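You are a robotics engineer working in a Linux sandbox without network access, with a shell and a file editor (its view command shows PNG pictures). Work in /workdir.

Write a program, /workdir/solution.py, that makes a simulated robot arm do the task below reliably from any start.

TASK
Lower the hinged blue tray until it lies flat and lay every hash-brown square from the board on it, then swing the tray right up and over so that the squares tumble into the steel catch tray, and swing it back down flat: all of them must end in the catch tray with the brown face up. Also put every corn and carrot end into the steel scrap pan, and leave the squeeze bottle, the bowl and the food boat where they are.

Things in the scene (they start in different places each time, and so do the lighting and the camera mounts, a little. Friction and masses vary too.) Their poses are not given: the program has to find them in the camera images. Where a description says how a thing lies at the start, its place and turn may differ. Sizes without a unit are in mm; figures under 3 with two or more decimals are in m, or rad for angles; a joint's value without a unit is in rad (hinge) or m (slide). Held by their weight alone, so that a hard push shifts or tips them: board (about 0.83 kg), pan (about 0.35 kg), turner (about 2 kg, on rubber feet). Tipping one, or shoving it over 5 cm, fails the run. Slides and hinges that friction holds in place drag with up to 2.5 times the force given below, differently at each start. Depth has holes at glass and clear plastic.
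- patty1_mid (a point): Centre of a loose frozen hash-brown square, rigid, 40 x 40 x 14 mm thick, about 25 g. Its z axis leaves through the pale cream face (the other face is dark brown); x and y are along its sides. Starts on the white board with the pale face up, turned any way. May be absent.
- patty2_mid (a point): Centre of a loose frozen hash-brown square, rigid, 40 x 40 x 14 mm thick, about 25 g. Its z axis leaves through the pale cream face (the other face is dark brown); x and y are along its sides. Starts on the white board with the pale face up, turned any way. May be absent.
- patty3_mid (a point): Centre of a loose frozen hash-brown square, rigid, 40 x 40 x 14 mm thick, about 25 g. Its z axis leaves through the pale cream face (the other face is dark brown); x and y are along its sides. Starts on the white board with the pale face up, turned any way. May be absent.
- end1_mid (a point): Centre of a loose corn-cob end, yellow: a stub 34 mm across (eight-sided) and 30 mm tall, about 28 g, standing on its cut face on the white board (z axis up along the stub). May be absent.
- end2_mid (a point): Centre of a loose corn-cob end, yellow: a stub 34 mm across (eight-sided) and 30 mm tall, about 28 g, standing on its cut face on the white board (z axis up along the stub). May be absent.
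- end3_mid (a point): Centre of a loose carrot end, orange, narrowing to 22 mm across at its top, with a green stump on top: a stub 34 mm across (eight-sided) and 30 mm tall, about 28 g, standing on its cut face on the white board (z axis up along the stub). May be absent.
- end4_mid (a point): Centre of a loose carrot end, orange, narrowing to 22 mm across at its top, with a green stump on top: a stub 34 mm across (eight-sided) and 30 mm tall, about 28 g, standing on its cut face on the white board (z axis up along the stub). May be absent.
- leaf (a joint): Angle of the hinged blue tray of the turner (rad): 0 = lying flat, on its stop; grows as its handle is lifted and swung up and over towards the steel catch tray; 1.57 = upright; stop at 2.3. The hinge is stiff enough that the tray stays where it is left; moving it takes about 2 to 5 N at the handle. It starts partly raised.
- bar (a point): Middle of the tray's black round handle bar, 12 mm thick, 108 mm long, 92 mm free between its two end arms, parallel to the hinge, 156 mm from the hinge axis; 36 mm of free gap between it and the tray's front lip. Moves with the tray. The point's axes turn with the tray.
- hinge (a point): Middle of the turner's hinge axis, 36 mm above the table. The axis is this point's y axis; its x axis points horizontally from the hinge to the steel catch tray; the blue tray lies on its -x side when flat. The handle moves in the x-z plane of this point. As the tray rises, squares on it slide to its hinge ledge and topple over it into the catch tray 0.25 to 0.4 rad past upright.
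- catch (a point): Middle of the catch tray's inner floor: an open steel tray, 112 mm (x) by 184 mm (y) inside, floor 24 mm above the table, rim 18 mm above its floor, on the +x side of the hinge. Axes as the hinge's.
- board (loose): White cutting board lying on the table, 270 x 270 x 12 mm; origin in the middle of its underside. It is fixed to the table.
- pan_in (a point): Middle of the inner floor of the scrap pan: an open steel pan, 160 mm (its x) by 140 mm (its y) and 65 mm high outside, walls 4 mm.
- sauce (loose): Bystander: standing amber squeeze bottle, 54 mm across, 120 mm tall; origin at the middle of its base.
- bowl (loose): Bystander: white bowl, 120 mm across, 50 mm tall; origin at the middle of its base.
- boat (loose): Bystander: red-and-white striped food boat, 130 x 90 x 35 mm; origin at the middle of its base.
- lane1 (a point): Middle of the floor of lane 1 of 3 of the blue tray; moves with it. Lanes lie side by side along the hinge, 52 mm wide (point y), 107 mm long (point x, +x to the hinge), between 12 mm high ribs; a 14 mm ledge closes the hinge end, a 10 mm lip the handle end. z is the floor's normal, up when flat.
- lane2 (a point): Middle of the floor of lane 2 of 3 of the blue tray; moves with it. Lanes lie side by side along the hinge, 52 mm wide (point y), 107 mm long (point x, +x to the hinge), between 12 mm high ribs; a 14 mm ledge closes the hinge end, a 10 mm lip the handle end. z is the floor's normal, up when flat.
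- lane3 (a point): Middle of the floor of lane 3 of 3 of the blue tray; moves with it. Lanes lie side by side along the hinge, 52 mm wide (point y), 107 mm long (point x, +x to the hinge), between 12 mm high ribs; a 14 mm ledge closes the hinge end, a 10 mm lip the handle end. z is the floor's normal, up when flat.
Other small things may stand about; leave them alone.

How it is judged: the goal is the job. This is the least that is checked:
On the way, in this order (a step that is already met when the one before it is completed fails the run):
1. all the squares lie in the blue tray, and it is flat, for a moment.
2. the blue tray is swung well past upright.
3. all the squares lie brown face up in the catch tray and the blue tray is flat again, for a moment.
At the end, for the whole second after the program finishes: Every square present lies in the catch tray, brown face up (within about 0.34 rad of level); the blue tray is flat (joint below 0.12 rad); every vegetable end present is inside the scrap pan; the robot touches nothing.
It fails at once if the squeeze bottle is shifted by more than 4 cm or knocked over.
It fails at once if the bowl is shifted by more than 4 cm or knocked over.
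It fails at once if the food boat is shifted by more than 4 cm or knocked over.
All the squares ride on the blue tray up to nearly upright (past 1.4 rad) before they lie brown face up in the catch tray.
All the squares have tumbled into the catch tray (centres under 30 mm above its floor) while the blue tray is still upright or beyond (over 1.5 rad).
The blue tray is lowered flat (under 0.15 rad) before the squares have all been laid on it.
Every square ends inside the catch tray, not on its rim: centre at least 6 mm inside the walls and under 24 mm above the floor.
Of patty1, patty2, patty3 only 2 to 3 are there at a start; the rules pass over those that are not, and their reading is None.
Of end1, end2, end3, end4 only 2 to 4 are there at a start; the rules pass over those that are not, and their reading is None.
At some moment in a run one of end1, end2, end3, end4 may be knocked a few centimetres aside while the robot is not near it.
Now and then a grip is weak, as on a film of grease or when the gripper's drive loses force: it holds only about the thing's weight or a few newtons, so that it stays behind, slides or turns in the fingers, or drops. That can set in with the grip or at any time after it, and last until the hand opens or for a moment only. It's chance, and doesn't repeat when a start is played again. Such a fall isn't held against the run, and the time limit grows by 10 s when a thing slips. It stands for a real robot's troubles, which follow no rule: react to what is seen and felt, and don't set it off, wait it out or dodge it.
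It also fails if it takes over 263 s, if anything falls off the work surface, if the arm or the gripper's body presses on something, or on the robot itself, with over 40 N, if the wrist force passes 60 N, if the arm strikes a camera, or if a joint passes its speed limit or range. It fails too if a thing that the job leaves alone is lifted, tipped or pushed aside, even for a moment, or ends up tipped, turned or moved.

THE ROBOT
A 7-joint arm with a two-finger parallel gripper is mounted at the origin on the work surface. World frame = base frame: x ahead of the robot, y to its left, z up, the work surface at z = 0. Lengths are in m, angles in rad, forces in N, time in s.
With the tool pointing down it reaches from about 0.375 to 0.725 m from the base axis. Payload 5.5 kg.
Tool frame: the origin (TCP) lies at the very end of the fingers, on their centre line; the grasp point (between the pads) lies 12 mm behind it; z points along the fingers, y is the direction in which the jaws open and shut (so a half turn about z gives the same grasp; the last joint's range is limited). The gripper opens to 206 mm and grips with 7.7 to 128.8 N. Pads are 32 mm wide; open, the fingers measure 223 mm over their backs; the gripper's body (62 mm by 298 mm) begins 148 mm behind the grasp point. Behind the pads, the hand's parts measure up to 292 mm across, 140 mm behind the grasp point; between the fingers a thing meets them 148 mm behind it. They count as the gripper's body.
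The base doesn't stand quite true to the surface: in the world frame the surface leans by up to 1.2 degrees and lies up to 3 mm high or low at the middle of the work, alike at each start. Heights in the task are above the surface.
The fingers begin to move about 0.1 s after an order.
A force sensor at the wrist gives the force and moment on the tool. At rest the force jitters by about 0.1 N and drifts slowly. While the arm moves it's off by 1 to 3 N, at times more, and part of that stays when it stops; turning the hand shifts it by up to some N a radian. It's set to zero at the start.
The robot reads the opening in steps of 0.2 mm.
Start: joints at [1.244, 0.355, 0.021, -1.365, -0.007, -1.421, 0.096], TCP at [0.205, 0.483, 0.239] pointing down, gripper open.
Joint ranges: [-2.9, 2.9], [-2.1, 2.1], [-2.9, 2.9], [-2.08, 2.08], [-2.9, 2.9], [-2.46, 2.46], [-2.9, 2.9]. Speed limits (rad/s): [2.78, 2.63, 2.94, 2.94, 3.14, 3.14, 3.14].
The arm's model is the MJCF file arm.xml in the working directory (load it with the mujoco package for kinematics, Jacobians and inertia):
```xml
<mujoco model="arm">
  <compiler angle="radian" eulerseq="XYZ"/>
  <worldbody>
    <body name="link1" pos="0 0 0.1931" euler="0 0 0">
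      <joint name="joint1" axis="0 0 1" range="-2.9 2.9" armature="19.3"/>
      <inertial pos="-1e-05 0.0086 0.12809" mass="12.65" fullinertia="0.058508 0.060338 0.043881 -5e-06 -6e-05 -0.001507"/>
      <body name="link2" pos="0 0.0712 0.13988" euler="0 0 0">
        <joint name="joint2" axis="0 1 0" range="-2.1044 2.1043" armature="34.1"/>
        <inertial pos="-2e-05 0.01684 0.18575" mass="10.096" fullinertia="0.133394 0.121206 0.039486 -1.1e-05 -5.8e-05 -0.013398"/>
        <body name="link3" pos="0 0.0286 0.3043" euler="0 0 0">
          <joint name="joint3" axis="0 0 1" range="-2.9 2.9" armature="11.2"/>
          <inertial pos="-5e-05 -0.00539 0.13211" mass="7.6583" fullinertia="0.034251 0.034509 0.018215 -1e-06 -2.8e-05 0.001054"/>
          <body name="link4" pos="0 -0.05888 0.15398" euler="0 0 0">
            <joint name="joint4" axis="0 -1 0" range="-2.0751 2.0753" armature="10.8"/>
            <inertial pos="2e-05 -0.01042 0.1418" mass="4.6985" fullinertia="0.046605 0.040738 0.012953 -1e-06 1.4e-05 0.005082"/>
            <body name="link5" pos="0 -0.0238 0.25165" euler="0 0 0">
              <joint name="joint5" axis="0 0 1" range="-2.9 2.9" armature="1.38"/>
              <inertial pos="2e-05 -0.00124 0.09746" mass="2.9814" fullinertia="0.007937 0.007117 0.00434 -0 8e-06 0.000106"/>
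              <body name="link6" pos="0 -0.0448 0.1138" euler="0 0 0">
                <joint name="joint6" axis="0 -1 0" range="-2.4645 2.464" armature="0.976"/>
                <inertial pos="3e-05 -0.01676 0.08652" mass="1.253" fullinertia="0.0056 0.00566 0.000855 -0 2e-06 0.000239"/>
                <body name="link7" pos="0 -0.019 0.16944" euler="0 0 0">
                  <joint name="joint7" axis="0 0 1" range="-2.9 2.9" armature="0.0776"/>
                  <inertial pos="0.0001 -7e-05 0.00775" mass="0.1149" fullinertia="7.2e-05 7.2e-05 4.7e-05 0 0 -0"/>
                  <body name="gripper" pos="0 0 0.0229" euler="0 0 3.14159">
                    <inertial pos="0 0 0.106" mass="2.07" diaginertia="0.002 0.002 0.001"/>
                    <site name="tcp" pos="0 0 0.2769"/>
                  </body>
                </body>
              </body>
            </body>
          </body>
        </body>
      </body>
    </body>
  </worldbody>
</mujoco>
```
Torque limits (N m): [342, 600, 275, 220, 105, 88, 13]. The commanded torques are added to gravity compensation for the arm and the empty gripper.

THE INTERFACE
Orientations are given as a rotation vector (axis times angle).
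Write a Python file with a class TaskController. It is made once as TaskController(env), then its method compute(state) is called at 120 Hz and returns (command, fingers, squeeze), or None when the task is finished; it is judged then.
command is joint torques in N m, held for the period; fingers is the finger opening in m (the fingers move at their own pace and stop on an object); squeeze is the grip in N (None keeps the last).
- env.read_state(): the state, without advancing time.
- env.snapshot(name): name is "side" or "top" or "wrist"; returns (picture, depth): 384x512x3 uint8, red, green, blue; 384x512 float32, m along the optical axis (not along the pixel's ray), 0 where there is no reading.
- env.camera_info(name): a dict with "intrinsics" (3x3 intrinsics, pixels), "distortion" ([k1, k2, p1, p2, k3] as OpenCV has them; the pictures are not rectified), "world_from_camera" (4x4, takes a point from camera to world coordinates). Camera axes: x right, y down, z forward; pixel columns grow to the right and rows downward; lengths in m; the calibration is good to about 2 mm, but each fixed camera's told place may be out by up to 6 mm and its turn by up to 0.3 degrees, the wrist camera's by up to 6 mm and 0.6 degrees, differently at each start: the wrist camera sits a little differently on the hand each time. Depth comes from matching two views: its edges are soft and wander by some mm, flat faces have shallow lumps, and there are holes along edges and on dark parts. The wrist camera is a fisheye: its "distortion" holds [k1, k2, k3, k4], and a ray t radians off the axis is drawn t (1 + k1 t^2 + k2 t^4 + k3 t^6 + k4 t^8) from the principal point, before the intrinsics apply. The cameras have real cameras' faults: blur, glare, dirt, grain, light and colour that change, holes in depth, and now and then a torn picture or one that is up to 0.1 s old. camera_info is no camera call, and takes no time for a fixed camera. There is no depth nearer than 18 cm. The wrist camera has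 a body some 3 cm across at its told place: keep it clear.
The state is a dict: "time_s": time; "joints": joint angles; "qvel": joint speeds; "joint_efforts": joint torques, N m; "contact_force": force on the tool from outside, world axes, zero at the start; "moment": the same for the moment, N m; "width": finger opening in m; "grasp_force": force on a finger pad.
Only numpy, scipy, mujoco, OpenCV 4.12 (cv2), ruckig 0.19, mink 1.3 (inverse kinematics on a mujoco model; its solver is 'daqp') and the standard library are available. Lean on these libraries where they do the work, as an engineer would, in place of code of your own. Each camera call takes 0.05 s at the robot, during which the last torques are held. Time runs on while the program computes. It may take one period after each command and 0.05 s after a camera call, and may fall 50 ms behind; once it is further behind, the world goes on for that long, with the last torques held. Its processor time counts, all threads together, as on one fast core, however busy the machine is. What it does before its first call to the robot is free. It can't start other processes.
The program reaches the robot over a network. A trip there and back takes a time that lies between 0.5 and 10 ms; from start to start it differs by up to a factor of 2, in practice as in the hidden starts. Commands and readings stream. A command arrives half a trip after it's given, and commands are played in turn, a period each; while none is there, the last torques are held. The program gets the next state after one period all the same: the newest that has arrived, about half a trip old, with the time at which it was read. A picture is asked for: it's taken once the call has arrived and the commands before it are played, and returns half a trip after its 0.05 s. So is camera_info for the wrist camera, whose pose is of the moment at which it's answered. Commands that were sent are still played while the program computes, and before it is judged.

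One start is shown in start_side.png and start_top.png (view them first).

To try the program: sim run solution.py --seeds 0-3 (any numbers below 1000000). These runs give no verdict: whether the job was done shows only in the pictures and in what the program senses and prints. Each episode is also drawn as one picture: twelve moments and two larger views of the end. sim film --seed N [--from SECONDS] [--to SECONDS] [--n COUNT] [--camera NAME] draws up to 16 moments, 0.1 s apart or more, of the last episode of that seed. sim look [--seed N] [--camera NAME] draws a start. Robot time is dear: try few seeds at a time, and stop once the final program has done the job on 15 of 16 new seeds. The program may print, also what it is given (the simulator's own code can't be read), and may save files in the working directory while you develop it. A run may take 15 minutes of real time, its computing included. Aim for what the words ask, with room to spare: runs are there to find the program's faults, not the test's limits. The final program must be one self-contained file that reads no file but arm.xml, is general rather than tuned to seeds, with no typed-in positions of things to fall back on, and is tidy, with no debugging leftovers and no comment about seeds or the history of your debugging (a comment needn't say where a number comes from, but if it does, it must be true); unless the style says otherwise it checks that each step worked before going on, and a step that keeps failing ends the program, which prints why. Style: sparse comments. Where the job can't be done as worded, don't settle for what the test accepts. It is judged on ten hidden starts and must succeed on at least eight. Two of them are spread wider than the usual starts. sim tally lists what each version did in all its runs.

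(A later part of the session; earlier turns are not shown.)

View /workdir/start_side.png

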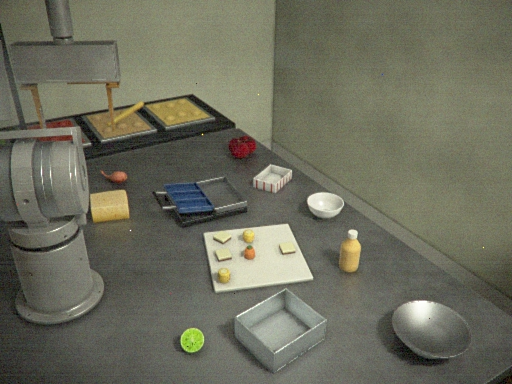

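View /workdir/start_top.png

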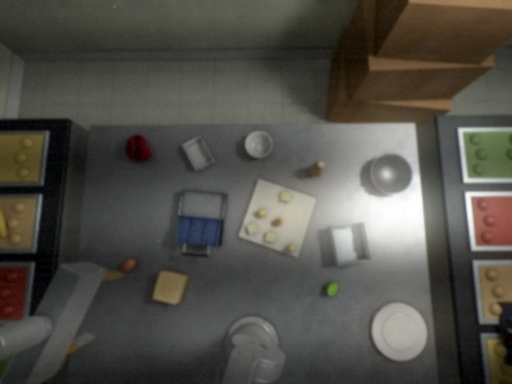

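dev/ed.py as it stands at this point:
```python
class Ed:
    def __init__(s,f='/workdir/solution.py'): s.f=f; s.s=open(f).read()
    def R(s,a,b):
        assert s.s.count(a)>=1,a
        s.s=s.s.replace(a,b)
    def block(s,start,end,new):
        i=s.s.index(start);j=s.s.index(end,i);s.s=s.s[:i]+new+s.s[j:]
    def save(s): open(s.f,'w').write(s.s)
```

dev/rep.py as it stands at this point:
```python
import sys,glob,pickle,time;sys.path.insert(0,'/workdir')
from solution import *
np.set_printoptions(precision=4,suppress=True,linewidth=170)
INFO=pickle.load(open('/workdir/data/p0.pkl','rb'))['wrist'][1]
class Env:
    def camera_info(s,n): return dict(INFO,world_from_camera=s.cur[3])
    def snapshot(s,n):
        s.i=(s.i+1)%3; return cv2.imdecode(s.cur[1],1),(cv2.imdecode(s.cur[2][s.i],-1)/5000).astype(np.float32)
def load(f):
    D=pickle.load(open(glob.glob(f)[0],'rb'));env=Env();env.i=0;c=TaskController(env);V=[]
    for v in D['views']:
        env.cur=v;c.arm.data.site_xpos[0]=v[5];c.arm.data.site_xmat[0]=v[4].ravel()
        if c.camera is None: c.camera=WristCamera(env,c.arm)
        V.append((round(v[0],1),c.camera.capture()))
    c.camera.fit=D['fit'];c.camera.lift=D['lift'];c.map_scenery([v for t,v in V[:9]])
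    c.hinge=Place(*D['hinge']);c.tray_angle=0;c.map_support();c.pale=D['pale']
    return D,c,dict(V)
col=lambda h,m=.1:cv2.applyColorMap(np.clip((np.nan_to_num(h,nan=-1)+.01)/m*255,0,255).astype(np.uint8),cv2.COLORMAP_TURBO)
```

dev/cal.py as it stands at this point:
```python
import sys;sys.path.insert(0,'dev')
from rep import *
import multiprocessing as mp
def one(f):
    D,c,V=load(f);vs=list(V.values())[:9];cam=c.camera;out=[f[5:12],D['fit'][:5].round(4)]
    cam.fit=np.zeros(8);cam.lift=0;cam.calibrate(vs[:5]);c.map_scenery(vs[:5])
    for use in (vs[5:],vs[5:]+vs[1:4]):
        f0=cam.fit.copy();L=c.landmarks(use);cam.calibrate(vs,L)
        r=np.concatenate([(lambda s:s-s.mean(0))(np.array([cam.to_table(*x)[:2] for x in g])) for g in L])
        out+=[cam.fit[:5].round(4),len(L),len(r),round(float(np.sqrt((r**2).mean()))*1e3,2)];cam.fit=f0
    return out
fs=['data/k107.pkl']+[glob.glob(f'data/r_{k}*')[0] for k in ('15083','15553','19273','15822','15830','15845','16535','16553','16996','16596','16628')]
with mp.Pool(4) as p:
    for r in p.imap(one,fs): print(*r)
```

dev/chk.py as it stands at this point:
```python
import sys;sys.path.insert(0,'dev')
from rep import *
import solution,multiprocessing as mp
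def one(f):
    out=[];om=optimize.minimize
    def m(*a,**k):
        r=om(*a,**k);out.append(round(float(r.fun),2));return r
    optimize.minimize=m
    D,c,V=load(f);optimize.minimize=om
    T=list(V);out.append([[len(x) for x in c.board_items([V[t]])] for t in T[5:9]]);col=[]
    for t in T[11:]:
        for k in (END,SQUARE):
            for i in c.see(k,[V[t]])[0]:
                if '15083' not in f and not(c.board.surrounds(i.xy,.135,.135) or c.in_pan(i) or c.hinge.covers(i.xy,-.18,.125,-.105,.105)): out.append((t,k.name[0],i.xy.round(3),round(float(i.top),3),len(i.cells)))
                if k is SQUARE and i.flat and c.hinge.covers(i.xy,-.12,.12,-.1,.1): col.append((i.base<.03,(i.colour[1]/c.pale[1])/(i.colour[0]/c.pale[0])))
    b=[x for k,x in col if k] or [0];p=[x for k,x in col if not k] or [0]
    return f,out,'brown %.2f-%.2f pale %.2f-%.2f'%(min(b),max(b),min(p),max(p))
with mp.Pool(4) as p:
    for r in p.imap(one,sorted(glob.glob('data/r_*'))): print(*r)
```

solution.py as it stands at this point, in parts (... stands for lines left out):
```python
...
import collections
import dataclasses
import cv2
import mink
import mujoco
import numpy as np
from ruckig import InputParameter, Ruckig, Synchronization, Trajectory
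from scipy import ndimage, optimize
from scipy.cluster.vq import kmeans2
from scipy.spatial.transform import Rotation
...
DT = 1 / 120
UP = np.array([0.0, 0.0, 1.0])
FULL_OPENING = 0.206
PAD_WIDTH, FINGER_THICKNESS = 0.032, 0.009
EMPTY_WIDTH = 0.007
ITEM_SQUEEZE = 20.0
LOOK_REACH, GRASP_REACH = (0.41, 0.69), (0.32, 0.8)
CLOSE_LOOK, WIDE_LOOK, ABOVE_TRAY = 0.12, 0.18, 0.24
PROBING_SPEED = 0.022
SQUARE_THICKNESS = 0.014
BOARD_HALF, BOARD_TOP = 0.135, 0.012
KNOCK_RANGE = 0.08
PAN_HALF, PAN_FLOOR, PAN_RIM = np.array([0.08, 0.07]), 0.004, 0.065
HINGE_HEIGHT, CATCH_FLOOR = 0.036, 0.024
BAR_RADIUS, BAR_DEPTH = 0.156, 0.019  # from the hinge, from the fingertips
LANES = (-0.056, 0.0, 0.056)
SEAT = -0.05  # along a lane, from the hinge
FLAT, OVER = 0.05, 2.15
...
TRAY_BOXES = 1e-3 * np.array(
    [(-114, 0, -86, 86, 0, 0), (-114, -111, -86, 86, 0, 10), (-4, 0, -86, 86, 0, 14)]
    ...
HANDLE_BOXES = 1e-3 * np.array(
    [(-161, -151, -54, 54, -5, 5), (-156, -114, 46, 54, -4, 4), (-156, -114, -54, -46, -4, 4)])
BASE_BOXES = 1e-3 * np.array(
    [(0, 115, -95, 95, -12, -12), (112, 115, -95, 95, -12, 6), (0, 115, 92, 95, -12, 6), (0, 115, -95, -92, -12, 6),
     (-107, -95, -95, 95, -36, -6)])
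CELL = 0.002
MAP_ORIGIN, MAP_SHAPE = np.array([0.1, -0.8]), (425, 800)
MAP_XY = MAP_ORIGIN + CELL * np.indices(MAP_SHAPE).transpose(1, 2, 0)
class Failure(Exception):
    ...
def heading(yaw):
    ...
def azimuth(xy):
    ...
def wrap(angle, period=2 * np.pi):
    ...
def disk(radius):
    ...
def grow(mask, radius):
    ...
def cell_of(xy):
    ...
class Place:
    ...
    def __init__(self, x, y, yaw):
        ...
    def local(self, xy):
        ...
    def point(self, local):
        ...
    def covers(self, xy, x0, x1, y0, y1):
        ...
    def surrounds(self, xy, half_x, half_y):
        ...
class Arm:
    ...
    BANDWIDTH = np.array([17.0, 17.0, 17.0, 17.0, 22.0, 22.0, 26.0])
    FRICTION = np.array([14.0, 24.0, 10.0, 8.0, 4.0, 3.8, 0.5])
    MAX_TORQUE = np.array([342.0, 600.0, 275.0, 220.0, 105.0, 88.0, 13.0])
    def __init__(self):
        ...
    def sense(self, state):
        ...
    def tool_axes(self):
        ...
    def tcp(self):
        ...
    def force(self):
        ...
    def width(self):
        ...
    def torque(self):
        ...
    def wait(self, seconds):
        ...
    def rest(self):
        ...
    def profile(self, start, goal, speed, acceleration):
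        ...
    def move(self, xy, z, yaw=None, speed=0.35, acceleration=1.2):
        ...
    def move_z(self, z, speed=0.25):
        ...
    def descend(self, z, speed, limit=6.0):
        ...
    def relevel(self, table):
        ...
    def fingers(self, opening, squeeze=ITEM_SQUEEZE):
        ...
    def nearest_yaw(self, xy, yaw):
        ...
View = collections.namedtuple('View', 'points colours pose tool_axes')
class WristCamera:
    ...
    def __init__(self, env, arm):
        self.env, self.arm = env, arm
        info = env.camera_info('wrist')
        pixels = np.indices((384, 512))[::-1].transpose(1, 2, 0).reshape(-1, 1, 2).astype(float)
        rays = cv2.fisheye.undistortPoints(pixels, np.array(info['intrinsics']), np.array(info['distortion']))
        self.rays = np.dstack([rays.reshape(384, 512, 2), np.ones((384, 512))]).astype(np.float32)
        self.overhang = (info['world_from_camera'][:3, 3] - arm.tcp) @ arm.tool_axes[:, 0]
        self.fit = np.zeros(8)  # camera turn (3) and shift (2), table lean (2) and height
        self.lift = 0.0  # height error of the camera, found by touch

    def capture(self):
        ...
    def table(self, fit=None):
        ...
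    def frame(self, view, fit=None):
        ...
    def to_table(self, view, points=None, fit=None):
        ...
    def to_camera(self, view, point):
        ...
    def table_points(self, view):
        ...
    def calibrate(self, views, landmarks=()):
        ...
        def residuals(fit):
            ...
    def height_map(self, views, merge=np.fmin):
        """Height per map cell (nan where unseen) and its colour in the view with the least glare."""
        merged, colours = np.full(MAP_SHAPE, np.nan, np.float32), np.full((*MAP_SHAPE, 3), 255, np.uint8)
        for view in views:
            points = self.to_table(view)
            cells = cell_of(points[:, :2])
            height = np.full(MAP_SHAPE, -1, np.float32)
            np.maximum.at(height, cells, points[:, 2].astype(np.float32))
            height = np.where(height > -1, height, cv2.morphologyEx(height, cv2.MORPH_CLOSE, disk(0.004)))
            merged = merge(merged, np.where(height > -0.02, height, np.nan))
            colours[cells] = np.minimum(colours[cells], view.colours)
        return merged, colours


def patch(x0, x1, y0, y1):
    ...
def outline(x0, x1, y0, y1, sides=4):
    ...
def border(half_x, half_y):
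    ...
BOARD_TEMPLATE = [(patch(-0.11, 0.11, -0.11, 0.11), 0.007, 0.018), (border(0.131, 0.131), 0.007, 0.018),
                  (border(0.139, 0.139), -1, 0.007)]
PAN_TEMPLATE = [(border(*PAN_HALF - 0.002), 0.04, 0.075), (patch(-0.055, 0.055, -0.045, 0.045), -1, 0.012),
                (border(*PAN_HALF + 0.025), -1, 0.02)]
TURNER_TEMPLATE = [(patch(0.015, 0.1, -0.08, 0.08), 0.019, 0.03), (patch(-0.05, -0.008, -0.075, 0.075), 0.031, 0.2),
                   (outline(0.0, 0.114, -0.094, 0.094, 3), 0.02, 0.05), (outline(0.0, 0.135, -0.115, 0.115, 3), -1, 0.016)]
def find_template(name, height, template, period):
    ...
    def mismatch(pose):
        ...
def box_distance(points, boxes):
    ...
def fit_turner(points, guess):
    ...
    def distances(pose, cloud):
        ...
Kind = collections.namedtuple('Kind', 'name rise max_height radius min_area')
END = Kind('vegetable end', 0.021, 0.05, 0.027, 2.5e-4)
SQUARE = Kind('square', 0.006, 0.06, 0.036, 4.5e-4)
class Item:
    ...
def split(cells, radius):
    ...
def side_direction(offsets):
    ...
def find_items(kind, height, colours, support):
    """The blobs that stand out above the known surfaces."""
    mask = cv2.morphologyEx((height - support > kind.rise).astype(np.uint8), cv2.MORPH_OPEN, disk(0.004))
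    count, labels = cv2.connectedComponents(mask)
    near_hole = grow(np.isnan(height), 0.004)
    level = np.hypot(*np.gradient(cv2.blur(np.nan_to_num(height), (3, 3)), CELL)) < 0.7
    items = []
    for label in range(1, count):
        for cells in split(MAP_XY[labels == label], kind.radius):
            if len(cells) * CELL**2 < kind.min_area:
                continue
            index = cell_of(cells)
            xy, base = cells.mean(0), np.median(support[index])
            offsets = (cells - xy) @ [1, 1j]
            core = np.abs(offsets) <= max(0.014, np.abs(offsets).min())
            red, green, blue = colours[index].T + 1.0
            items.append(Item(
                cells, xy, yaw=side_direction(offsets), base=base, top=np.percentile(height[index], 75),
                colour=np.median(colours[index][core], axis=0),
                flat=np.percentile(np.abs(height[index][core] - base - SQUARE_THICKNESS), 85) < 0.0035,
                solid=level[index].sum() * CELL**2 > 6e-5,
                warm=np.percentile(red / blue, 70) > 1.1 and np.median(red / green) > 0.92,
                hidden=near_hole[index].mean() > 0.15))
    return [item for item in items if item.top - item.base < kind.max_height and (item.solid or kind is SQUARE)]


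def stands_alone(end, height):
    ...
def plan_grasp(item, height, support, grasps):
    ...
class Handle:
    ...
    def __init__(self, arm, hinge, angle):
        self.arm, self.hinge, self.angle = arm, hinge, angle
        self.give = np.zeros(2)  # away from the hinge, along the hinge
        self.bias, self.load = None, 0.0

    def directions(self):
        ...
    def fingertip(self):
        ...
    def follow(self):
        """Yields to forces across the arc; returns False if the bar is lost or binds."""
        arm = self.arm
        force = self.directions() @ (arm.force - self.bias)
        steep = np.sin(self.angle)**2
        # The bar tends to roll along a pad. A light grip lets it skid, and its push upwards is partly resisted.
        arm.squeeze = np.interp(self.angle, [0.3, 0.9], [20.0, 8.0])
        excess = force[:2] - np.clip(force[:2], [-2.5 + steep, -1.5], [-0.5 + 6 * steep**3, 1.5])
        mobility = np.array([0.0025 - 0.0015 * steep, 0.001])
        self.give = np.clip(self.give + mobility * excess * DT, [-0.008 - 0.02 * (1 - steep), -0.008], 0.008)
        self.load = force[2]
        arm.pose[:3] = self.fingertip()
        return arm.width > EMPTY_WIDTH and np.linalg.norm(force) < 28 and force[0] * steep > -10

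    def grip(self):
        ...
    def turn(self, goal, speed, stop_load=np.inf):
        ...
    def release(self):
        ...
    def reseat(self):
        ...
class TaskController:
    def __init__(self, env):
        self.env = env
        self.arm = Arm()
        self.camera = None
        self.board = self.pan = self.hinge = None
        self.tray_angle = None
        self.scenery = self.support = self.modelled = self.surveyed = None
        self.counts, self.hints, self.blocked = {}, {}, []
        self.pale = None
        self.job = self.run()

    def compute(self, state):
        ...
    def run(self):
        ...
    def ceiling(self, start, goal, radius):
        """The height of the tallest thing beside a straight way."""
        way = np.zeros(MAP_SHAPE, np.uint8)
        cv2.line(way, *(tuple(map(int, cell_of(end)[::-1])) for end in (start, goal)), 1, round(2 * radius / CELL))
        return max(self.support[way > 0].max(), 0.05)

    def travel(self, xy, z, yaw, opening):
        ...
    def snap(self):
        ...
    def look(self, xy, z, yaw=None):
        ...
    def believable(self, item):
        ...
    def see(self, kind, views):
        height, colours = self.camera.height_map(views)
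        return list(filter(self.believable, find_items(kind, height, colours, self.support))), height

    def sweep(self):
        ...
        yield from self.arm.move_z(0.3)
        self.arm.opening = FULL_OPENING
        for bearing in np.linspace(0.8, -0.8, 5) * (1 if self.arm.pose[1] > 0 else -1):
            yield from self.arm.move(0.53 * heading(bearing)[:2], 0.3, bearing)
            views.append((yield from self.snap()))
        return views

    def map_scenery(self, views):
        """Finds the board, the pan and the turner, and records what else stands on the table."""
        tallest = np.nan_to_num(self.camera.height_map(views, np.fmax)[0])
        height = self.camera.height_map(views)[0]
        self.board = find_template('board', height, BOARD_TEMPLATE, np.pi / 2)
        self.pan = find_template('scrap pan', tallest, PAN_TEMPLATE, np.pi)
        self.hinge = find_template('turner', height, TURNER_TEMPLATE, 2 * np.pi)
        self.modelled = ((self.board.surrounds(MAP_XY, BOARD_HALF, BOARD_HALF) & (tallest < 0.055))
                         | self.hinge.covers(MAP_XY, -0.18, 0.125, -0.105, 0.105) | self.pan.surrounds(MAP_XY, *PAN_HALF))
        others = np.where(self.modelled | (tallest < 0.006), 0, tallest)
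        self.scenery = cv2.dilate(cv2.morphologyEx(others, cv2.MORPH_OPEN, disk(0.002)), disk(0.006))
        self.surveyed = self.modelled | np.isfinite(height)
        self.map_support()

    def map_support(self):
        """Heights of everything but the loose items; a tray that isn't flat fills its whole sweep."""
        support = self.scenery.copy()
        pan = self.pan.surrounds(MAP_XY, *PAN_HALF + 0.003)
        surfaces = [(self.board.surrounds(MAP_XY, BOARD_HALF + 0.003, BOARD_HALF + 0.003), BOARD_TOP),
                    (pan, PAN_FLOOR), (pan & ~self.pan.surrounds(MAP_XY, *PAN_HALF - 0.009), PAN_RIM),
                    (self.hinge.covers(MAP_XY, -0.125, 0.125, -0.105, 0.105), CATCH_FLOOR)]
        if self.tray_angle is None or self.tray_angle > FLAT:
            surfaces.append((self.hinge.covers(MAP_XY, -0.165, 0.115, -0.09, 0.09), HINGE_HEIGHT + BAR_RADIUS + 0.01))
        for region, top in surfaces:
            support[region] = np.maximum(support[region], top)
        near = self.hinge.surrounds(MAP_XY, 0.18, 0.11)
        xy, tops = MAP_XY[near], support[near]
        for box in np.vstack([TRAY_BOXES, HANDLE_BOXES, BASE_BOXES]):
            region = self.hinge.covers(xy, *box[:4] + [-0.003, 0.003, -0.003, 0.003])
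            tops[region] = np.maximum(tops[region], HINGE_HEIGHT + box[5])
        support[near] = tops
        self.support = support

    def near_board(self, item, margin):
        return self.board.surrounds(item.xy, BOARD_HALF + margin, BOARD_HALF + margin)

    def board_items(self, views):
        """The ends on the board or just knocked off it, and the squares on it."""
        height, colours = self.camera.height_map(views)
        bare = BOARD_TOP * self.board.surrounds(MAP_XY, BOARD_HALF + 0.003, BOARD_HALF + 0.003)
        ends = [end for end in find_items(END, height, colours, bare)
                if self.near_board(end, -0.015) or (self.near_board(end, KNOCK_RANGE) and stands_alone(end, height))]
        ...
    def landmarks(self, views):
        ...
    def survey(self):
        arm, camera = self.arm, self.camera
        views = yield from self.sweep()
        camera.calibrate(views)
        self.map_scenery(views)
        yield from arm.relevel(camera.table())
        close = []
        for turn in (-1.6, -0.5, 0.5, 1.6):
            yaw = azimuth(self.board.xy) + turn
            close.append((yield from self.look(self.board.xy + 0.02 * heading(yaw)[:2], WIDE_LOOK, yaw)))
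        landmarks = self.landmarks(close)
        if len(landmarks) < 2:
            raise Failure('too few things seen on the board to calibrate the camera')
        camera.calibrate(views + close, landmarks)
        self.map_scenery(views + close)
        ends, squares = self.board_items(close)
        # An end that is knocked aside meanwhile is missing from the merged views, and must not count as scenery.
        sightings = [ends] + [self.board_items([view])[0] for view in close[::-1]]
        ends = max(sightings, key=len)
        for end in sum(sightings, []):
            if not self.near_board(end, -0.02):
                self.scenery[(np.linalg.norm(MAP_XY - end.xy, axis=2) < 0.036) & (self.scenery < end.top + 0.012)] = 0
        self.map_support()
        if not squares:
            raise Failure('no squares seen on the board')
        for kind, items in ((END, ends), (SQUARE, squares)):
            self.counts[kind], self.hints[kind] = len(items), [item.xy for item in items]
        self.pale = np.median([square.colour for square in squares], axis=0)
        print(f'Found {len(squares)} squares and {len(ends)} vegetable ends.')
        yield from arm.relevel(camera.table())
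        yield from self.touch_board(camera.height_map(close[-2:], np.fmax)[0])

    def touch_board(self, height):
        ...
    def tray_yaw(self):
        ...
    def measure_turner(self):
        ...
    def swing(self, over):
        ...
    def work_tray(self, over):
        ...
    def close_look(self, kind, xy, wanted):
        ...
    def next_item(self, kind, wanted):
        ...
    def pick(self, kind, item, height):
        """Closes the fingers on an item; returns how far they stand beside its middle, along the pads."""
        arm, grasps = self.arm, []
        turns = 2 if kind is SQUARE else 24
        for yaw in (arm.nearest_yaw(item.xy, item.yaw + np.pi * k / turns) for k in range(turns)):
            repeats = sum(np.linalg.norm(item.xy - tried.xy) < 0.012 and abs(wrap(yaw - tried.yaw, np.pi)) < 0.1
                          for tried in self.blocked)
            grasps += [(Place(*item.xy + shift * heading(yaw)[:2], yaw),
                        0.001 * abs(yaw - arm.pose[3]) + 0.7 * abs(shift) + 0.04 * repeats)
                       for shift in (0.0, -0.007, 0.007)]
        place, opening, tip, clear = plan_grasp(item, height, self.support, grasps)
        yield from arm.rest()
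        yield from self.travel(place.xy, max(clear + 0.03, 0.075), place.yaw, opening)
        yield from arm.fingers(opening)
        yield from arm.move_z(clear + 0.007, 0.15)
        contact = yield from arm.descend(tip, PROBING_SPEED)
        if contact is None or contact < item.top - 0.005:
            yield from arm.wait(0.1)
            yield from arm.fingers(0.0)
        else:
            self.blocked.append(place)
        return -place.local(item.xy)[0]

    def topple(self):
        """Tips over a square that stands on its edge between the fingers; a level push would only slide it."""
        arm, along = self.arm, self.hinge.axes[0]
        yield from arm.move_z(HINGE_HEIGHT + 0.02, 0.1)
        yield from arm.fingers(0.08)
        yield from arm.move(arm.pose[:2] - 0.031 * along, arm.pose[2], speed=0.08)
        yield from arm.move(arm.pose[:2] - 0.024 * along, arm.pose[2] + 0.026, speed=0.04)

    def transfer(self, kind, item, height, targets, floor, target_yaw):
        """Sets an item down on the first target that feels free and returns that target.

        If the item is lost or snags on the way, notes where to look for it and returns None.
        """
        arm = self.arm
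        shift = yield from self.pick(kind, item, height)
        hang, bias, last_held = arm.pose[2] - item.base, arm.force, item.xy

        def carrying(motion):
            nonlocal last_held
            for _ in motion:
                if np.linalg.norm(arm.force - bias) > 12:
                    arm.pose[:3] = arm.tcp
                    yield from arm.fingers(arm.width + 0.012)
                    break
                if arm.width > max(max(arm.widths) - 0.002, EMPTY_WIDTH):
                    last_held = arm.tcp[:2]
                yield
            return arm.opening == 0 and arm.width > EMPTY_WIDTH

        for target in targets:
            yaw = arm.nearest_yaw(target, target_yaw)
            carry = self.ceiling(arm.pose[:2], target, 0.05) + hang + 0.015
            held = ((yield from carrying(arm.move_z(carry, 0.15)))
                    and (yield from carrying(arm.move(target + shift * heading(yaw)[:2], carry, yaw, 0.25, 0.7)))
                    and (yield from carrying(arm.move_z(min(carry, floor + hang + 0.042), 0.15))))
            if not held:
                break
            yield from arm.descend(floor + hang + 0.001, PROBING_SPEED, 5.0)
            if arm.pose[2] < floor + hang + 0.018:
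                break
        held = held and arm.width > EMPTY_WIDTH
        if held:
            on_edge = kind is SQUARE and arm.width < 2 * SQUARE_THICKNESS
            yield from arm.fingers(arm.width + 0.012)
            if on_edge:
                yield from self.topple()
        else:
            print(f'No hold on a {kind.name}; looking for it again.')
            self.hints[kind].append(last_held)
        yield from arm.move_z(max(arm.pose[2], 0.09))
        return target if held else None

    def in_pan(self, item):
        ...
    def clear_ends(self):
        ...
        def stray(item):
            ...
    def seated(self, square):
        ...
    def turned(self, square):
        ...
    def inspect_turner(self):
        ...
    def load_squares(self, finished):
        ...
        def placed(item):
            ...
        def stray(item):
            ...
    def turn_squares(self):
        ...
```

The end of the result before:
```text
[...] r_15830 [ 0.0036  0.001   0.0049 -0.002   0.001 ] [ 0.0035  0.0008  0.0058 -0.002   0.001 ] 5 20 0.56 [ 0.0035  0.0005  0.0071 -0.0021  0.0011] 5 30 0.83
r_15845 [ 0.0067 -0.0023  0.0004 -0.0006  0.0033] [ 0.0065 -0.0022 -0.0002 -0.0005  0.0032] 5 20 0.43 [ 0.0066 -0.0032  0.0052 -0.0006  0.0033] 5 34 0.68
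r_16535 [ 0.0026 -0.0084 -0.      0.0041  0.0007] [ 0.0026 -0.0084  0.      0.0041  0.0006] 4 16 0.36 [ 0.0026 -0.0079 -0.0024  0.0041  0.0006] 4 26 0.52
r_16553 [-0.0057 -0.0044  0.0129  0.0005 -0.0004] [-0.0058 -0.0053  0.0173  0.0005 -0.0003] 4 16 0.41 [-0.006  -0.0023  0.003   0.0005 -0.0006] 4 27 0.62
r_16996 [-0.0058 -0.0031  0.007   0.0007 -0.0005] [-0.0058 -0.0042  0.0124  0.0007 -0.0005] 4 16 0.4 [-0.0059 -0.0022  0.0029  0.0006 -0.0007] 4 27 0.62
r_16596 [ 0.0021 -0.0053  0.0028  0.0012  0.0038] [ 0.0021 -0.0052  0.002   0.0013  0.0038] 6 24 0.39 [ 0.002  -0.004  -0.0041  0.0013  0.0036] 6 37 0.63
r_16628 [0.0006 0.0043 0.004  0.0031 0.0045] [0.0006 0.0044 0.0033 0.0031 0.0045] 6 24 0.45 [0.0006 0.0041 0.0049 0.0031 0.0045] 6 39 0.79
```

```bash
cd /workdir; cp solution.py dev/v_a.py; python - <<'E'
import sys;sys.path.insert(0,'dev')
from ed import Ed
e=Ed();R=e.R;block=e.block
# calibration
R("self.landmarks(close)","self.landmarks(close + views)")
# admittance
R("        self.bias, self.load = None, 0.0\n","        self.drift = np.zeros(2)\n        self.bias, self.load = None, 0.0\n")
block("        mobility = np","        self.load = force[2]","""        mobility = np.array([0.002 - 0.0011 * steep, 0.0008])
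        self.drift += 0.2 * (mobility * excess - self.drift)
        self.give = np.clip(self.give + self.drift * DT, [-0.008 - 0.02 * (1 - steep), -0.008], 0.008)
""")
# white balance
R("        self.lift = 0.0  #","        self.white = np.ones(3)  # the board's colour\n        self.lift = 0.0  #")
R("        return merged, colours\n","        return merged, (colours + np.float32(1)) / self.white.astype(np.float32)\n")
R("its colour in the view with the least glare.","its colour relative to the board's, from the view with least glare.")
R("            red, green, blue = colours[index].T + 1.0\n","            red, green, blue = colours[index].T\n")
R("np.percentile(red / blue, 70) > 1.1 and np.median(red / green) > 0.92","np.percentile(red / blue, 70) > 1.05 and np.median(red / green) > 0.92")
# maps
block("    def map_scenery(","    def near_board(",'''    def map_scenery(self, views):
        """Finds the board, the pan and the turner, and records what else stands on the table."""
        tallest = np.nan_to_num(self.camera.height_map(views, np.fmax)[0])
        height, colours = self.camera.height_map(views)
        self.board = find_template('board', height, BOARD_TEMPLATE, np.pi / 2)
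        self.pan = find_template('scrap pan', tallest, PAN_TEMPLATE, np.pi)
        self.hinge = find_template('turner', height, TURNER_TEMPLATE, 2 * np.pi)
        board = self.board.surrounds(MAP_XY, BOARD_HALF, BOARD_HALF)
        self.camera.white *= np.median(colours[board & np.isfinite(height)], axis=0)
        self.modelled = ((board & (tallest < 0.055)) | self.pan.surrounds(MAP_XY, *PAN_HALF)
                         | self.hinge.covers(MAP_XY, -0.18, 0.125, -0.105, 0.105))
        self.surveyed = self.modelled | np.isfinite(height)
        tight, wide = (np.where(~self.modelled & (layer > 0.006), layer, 0) for layer in (height, tallest))
        self.scenery = np.array([cv2.dilate(cv2.morphologyEx(layer, cv2.MORPH_OPEN, disk(0.002)), disk(margin))
                                 for layer, margin in ((tight, 0.002), (wide, 0.006))])
        self.map_support()

    def map_support(self):
        """Heights of all but the loose items: as they are (support), and with margins and depth smear (hazard)."""
        fixtures = np.zeros(MAP_SHAPE, np.float32)
        pan = self.pan.surrounds(MAP_XY, *PAN_HALF + 0.003)
        surfaces = [(self.board.surrounds(MAP_XY, BOARD_HALF + 0.003, BOARD_HALF + 0.003), BOARD_TOP),
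                    (pan, PAN_FLOOR), (pan & ~self.pan.surrounds(MAP_XY, *PAN_HALF - 0.009), PAN_RIM),
                    (self.hinge.covers(MAP_XY, -0.125, 0.125, -0.105, 0.105), CATCH_FLOOR)]
        if self.tray_angle is None or self.tray_angle > FLAT:
            surfaces.append((self.hinge.covers(MAP_XY, -0.165, 0.115, -0.09, 0.09), HINGE_HEIGHT + BAR_RADIUS + 0.01))
        for region, top in surfaces:
            fixtures[region] = np.maximum(fixtures[region], top)
        near = self.hinge.surrounds(MAP_XY, 0.18, 0.11)
        xy, tops = MAP_XY[near], fixtures[near]
        for box in np.vstack([TRAY_BOXES, HANDLE_BOXES, BASE_BOXES]):
            region = self.hinge.covers(xy, *box[:4] + [-0.003, 0.003, -0.003, 0.003])
            tops[region] = np.maximum(tops[region], HINGE_HEIGHT + box[5])
        fixtures[near] = tops
        self.support, self.hazard = np.maximum(self.scenery, fixtures)

''')
R("self.scenery = self.support = self.modelled","self.scenery = self.support = self.hazard = self.modelled")
R("max(self.support[way > 0].max(), 0.05)","max(self.hazard[way > 0].max(), 0.05)")
R("""        return list(filter(self.believable, find_items(kind, height, colours, self.support))), height
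""","""        # Only what is coloured like food is looked for inside the margins around other things.
        foodlike = (colours[..., 0] > 1.12 * colours[..., 2]) & (height < 0.048)
        ground = np.where(foodlike, self.support, self.hazard)
        return list(filter(self.believable, find_items(kind, height, colours, ground))), height
""")
R("(0.0, -0.007, 0.007)]","shifts]")
R("        turns = 2 if kind is SQUARE else 24\n","        turns, shifts = (2, (0, -0.007, 0.007)) if kind is SQUARE else (24, (0, -0.005, 0.005, -0.01, 0.01))\n")
R("""    def topple(self):""",'''    def way_out(self, item):
        """A step away from a taller thing beside an item, which may overhang it; None if there is none."""
        offsets = item.xy - MAP_XY[self.scenery[0] > item.top + 0.005]
        offsets = offsets[np.linalg.norm(offsets, axis=1) < 0.032]
        return 0.018 * heading(azimuth(offsets.mean(0)))[:2] if len(offsets) > 10 else None

    def topple(self):''')
R("""        shift = yield from self.pick(kind, item, height)
""","""        step = self.way_out(item)
        shift = yield from self.pick(kind, item, height)
""")
R("""        for target in targets:
            yaw =""","""        if step is not None:
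            yield from carrying(arm.move(arm.pose[:2] + step, arm.pose[2] + 0.013, speed=0.03))
        for target in targets:
            yaw =""")
e.save()
E
sed -i 's/c.pale=D\[.pale.\]/c.pale=np.median([i.colour for i in c.board_items([v for t,v in V[5:9]])[1]],axis=0)/' dev/rep.py
sed -i "s/sorted(glob.glob('data\/r_\*'))/[f for f in sorted(glob.glob('data\/r_*')) if f[7:12] not in ('15007','15083','17997','18756','18325','18542','19273','16266','17497')]/; s/return f,out,/return f,c.pale,out,/" dev/chk.py
OMP_NUM_THREADS=1 OPENBLAS_NUM_THREADS=1 python dev/chk.py | sed 's/array//g'
python - <<'E'
import sys;sys.path.insert(0,'dev')
from rep import *
D,c,V=load('data/k107.pkl')
for t in (62.2,66.3,70.1,71.5):
    I,h=c.see(END,[V[t]])
    for i in I:
        if c.in_pan(i): continue
        try: p,o,tip,cl=plan_grasp(i,h,c.support,[(Place(*i.xy+s*heading(y)[:2],y),.7*abs(s)) for y in i.yaw+np.arange(24)*np.pi/24 for s in (0,-.005,.005,-.01,.01)])
        except Failure as e: print(t,e);continue
        print(t,i.xy,i.top,i.base,len(i.cells),'->',p.xy-i.xy,round(p.yaw,2),round(o,3),round(tip,3),round(cl,3),c.way_out(i))
print([i.xy for i in c.see(END,[V[t] for t in (68.8,70.1,71.5,72.9,74.1)])[0]])
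cv2.imwrite('m1.png',np.vstack([col(c.support)[::-1,::-1],col(c.hazard)[::-1,::-1]]))
E
```

View /workdir/m1.png

```text
data/r_15553_23126.pkl [0.9912 0.9909 0.8585] [0.13, 0.07, 0.06, [[2, 3], [2, 3], [2, 3], [2, 3]]] brown 0.66-0.73 pale 0.99-1.00
data/r_15822_27853.pkl [1.1353 1.1462 1.0079] [0.12, 0.07, 0.06, [[2, 2], [2, 2], [2, 2], [2, 2]], (35.8, 'v', ([0.649, 0.075]), 0.032, 149), (35.8, 's', ([0.652, 0.075]), 0.032, 185), (48.6, 'v', ([0.649, 0.071]), 0.032, 269), (48.6, 's', ([0.651, 0.073]), 0.032, 349), (49.7, 'v', ([0.649, 0.07 ]), 0.032, 228), (49.7, 's', ([0.649, 0.071]), 0.032, 301)] brown 0.66-0.88 pale 1.01-1.01
data/r_15830_27852.pkl [1.0048 1.0097 0.8594] [0.13, 0.06, 0.08, [[3, 2], [3, 2], [3, 2], [3, 2]]] brown 0.69-0.71 pale 1.01-1.02
data/r_15845_27856.pkl [1.     1.0038 0.8545] [0.13, 0.06, 0.03, [[3, 2], [3, 2], [3, 2], [3, 2]]] brown 0.67-0.73 pale 1.01-1.01
data/r_16535_20552.pkl [1.0253 1.0099 0.883 ] [0.12, 0.07, 0.1, [[2, 2], [2, 2], [2, 2], [2, 2]]] brown 0.67-0.74 pale 1.00-1.00
data/r_16553_20549.pkl [1.4158 1.4062 1.2021] [0.18, 0.06, 0.07, [[2, 2], [2, 2], [2, 2], [2, 2]]] brown 0.68-0.73 pale 1.00-1.01
data/r_16596_20547.pkl [1.0392 1.0306 0.914 ] [0.16, 0.07, 0.05, [[3, 3], [3, 3], [3, 3], [3, 3]]] brown 0.67-0.72 pale 1.02-1.04
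data/r_16628_20553.pkl [1.0404 1.0312 0.871 ] [0.13, 0.05, 0.09, [[3, 3], [3, 3], [3, 3], [3, 3]], (38.0, 'v', ([ 0.693, -0.183]), 0.032, 175), (38.0, 's', ([ 0.699, -0.184]), 0.029, 372), (48.6, 'v', ([ 0.692, -0.183]), 0.032, 192), (48.6, 's', ([ 0.697, -0.181]), 0.029, 374), (60.2, 'v', ([ 0.692, -0.182]), 0.033, 200), (60.2, 's', ([ 0.694, -0.183]), 0.031, 314), (61.2, 'v', ([ 0.693, -0.182]), 0.032, 207), (61.2, 's', ([ 0.693, -0.182]), 0.031, 320)] brown 0.64-0.69 pale 1.00-1.00
data/r_16996_8989.pkl [1.3873 1.3763 1.1789] [0.17, 0.06, 0.06, [[2, 2], [2, 2], [2, 2], [2, 2]], (78.8, 's', ([0.519, 0.142]), 0.013, 383), (79.8, 's', ([0.52 , 0.141]), 0.013, 415)] brown 0.68-0.73 pale 1.00-1.01
data/r_17269_14696.pkl [1.0309 1.0152 0.8763] [0.11, 0.07, 0.1, [[2, 2], [2, 2], [2, 2], [2, 2]]] brown 0.67-0.75 pale 1.00-1.00
data/r_19760_947.pkl [1.   1.   0.86] [0.13, 0.07, 0.05, [[2, 3], [2, 3], [2, 3], [2, 3]], (97.2, 'v', ([0.547, 0.205]), 0.038, 199), (97.2, 's', ([0.549, 0.201]), 0.036, 351), (98.5, 'v', ([0.546, 0.208]), 0.039, 163), (98.5, 's', ([0.545, 0.207]), 0.039, 212), (99.8, 'v', ([0.548, 0.206]), 0.039, 127), (99.8, 's', ([0.546, 0.208]), 0.039, 182), (106.3, 'v', ([0.548, 0.207]), 0.04, 143), (106.3, 's', ([0.548, 0.208]), 0.04, 184)] brown 0.68-0.75 pale 1.00-1.02
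data/r_20683_20126.pkl [1.0857 1.0877 0.9256] [0.22, 0.06, 0.12, [[3, 3], [3, 3], [3, 3], [3, 3]], (62.2, 'v', ([0.681, 0.031]), 0.033, 172), (62.2, 's', ([0.682, 0.03 ]), 0.031, 246), (66.3, 'v', ([0.683, 0.029]), 0.032, 175), (66.3, 's', ([0.684, 0.029]), 0.03, 268), (70.1, 'v', ([0.684, 0.028]), 0.032, 161), (70.1, 's', ([0.688, 0.031]), 0.03, 295), (71.5, 'v', ([0.679, 0.032]), 0.033, 171), (71.5, 's', ([0.681, 0.03 ]), 0.032, 268), (72.9, 'v', ([0.671, 0.031]), 0.035, 162), (72.9, 's', ([0.673, 0.027]), 0.034, 252), (74.1, 's', ([0.673, 0.021]), 0.033, 142), (148.4, 'v', ([0.687, 0.024]), 0.032, 107), (148.4, 's', ([0.688, 0.025]), 0.029, 193), (149.7, 'v', ([0.684, 0.028]), 0.032, 154), (149.7, 's', ([0.688, 0.031]), 0.03, 286), (151.1, 'v', ([0.68 , 0.031]), 0.034, 183), (151.1, 's', ([0.681, 0.029]), 0.032, 277), (152.5, 'v', ([0.67, 0.03]), 0.036, 185), (152.5, 's', ([0.672, 0.028]), 0.034, 258)] brown 0.66-0.82 pale 1.00-1.02
62.2 [0.6807 0.0309] 0.032508787 0.0 172 -> [0. 0.] 2.04 0.05 0.007 0.05 None
66.3 [0.6826 0.0292] 0.031705786 0.0 175 -> [0. 0.] 2.01 0.05 0.009 0.049 None
70.1 [0.6843 0.0276] 0.03163633 0.0 161 -> [ 0.001  -0.0049] 1.77 0.05 0.006 0.042 None
71.5 [0.6795 0.0316] 0.03349228 0.0 171 -> [ 0.002  -0.0046] 1.99 0.05 0.004 0.033 None
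[array([ 0.4385, -0.4795])]
```

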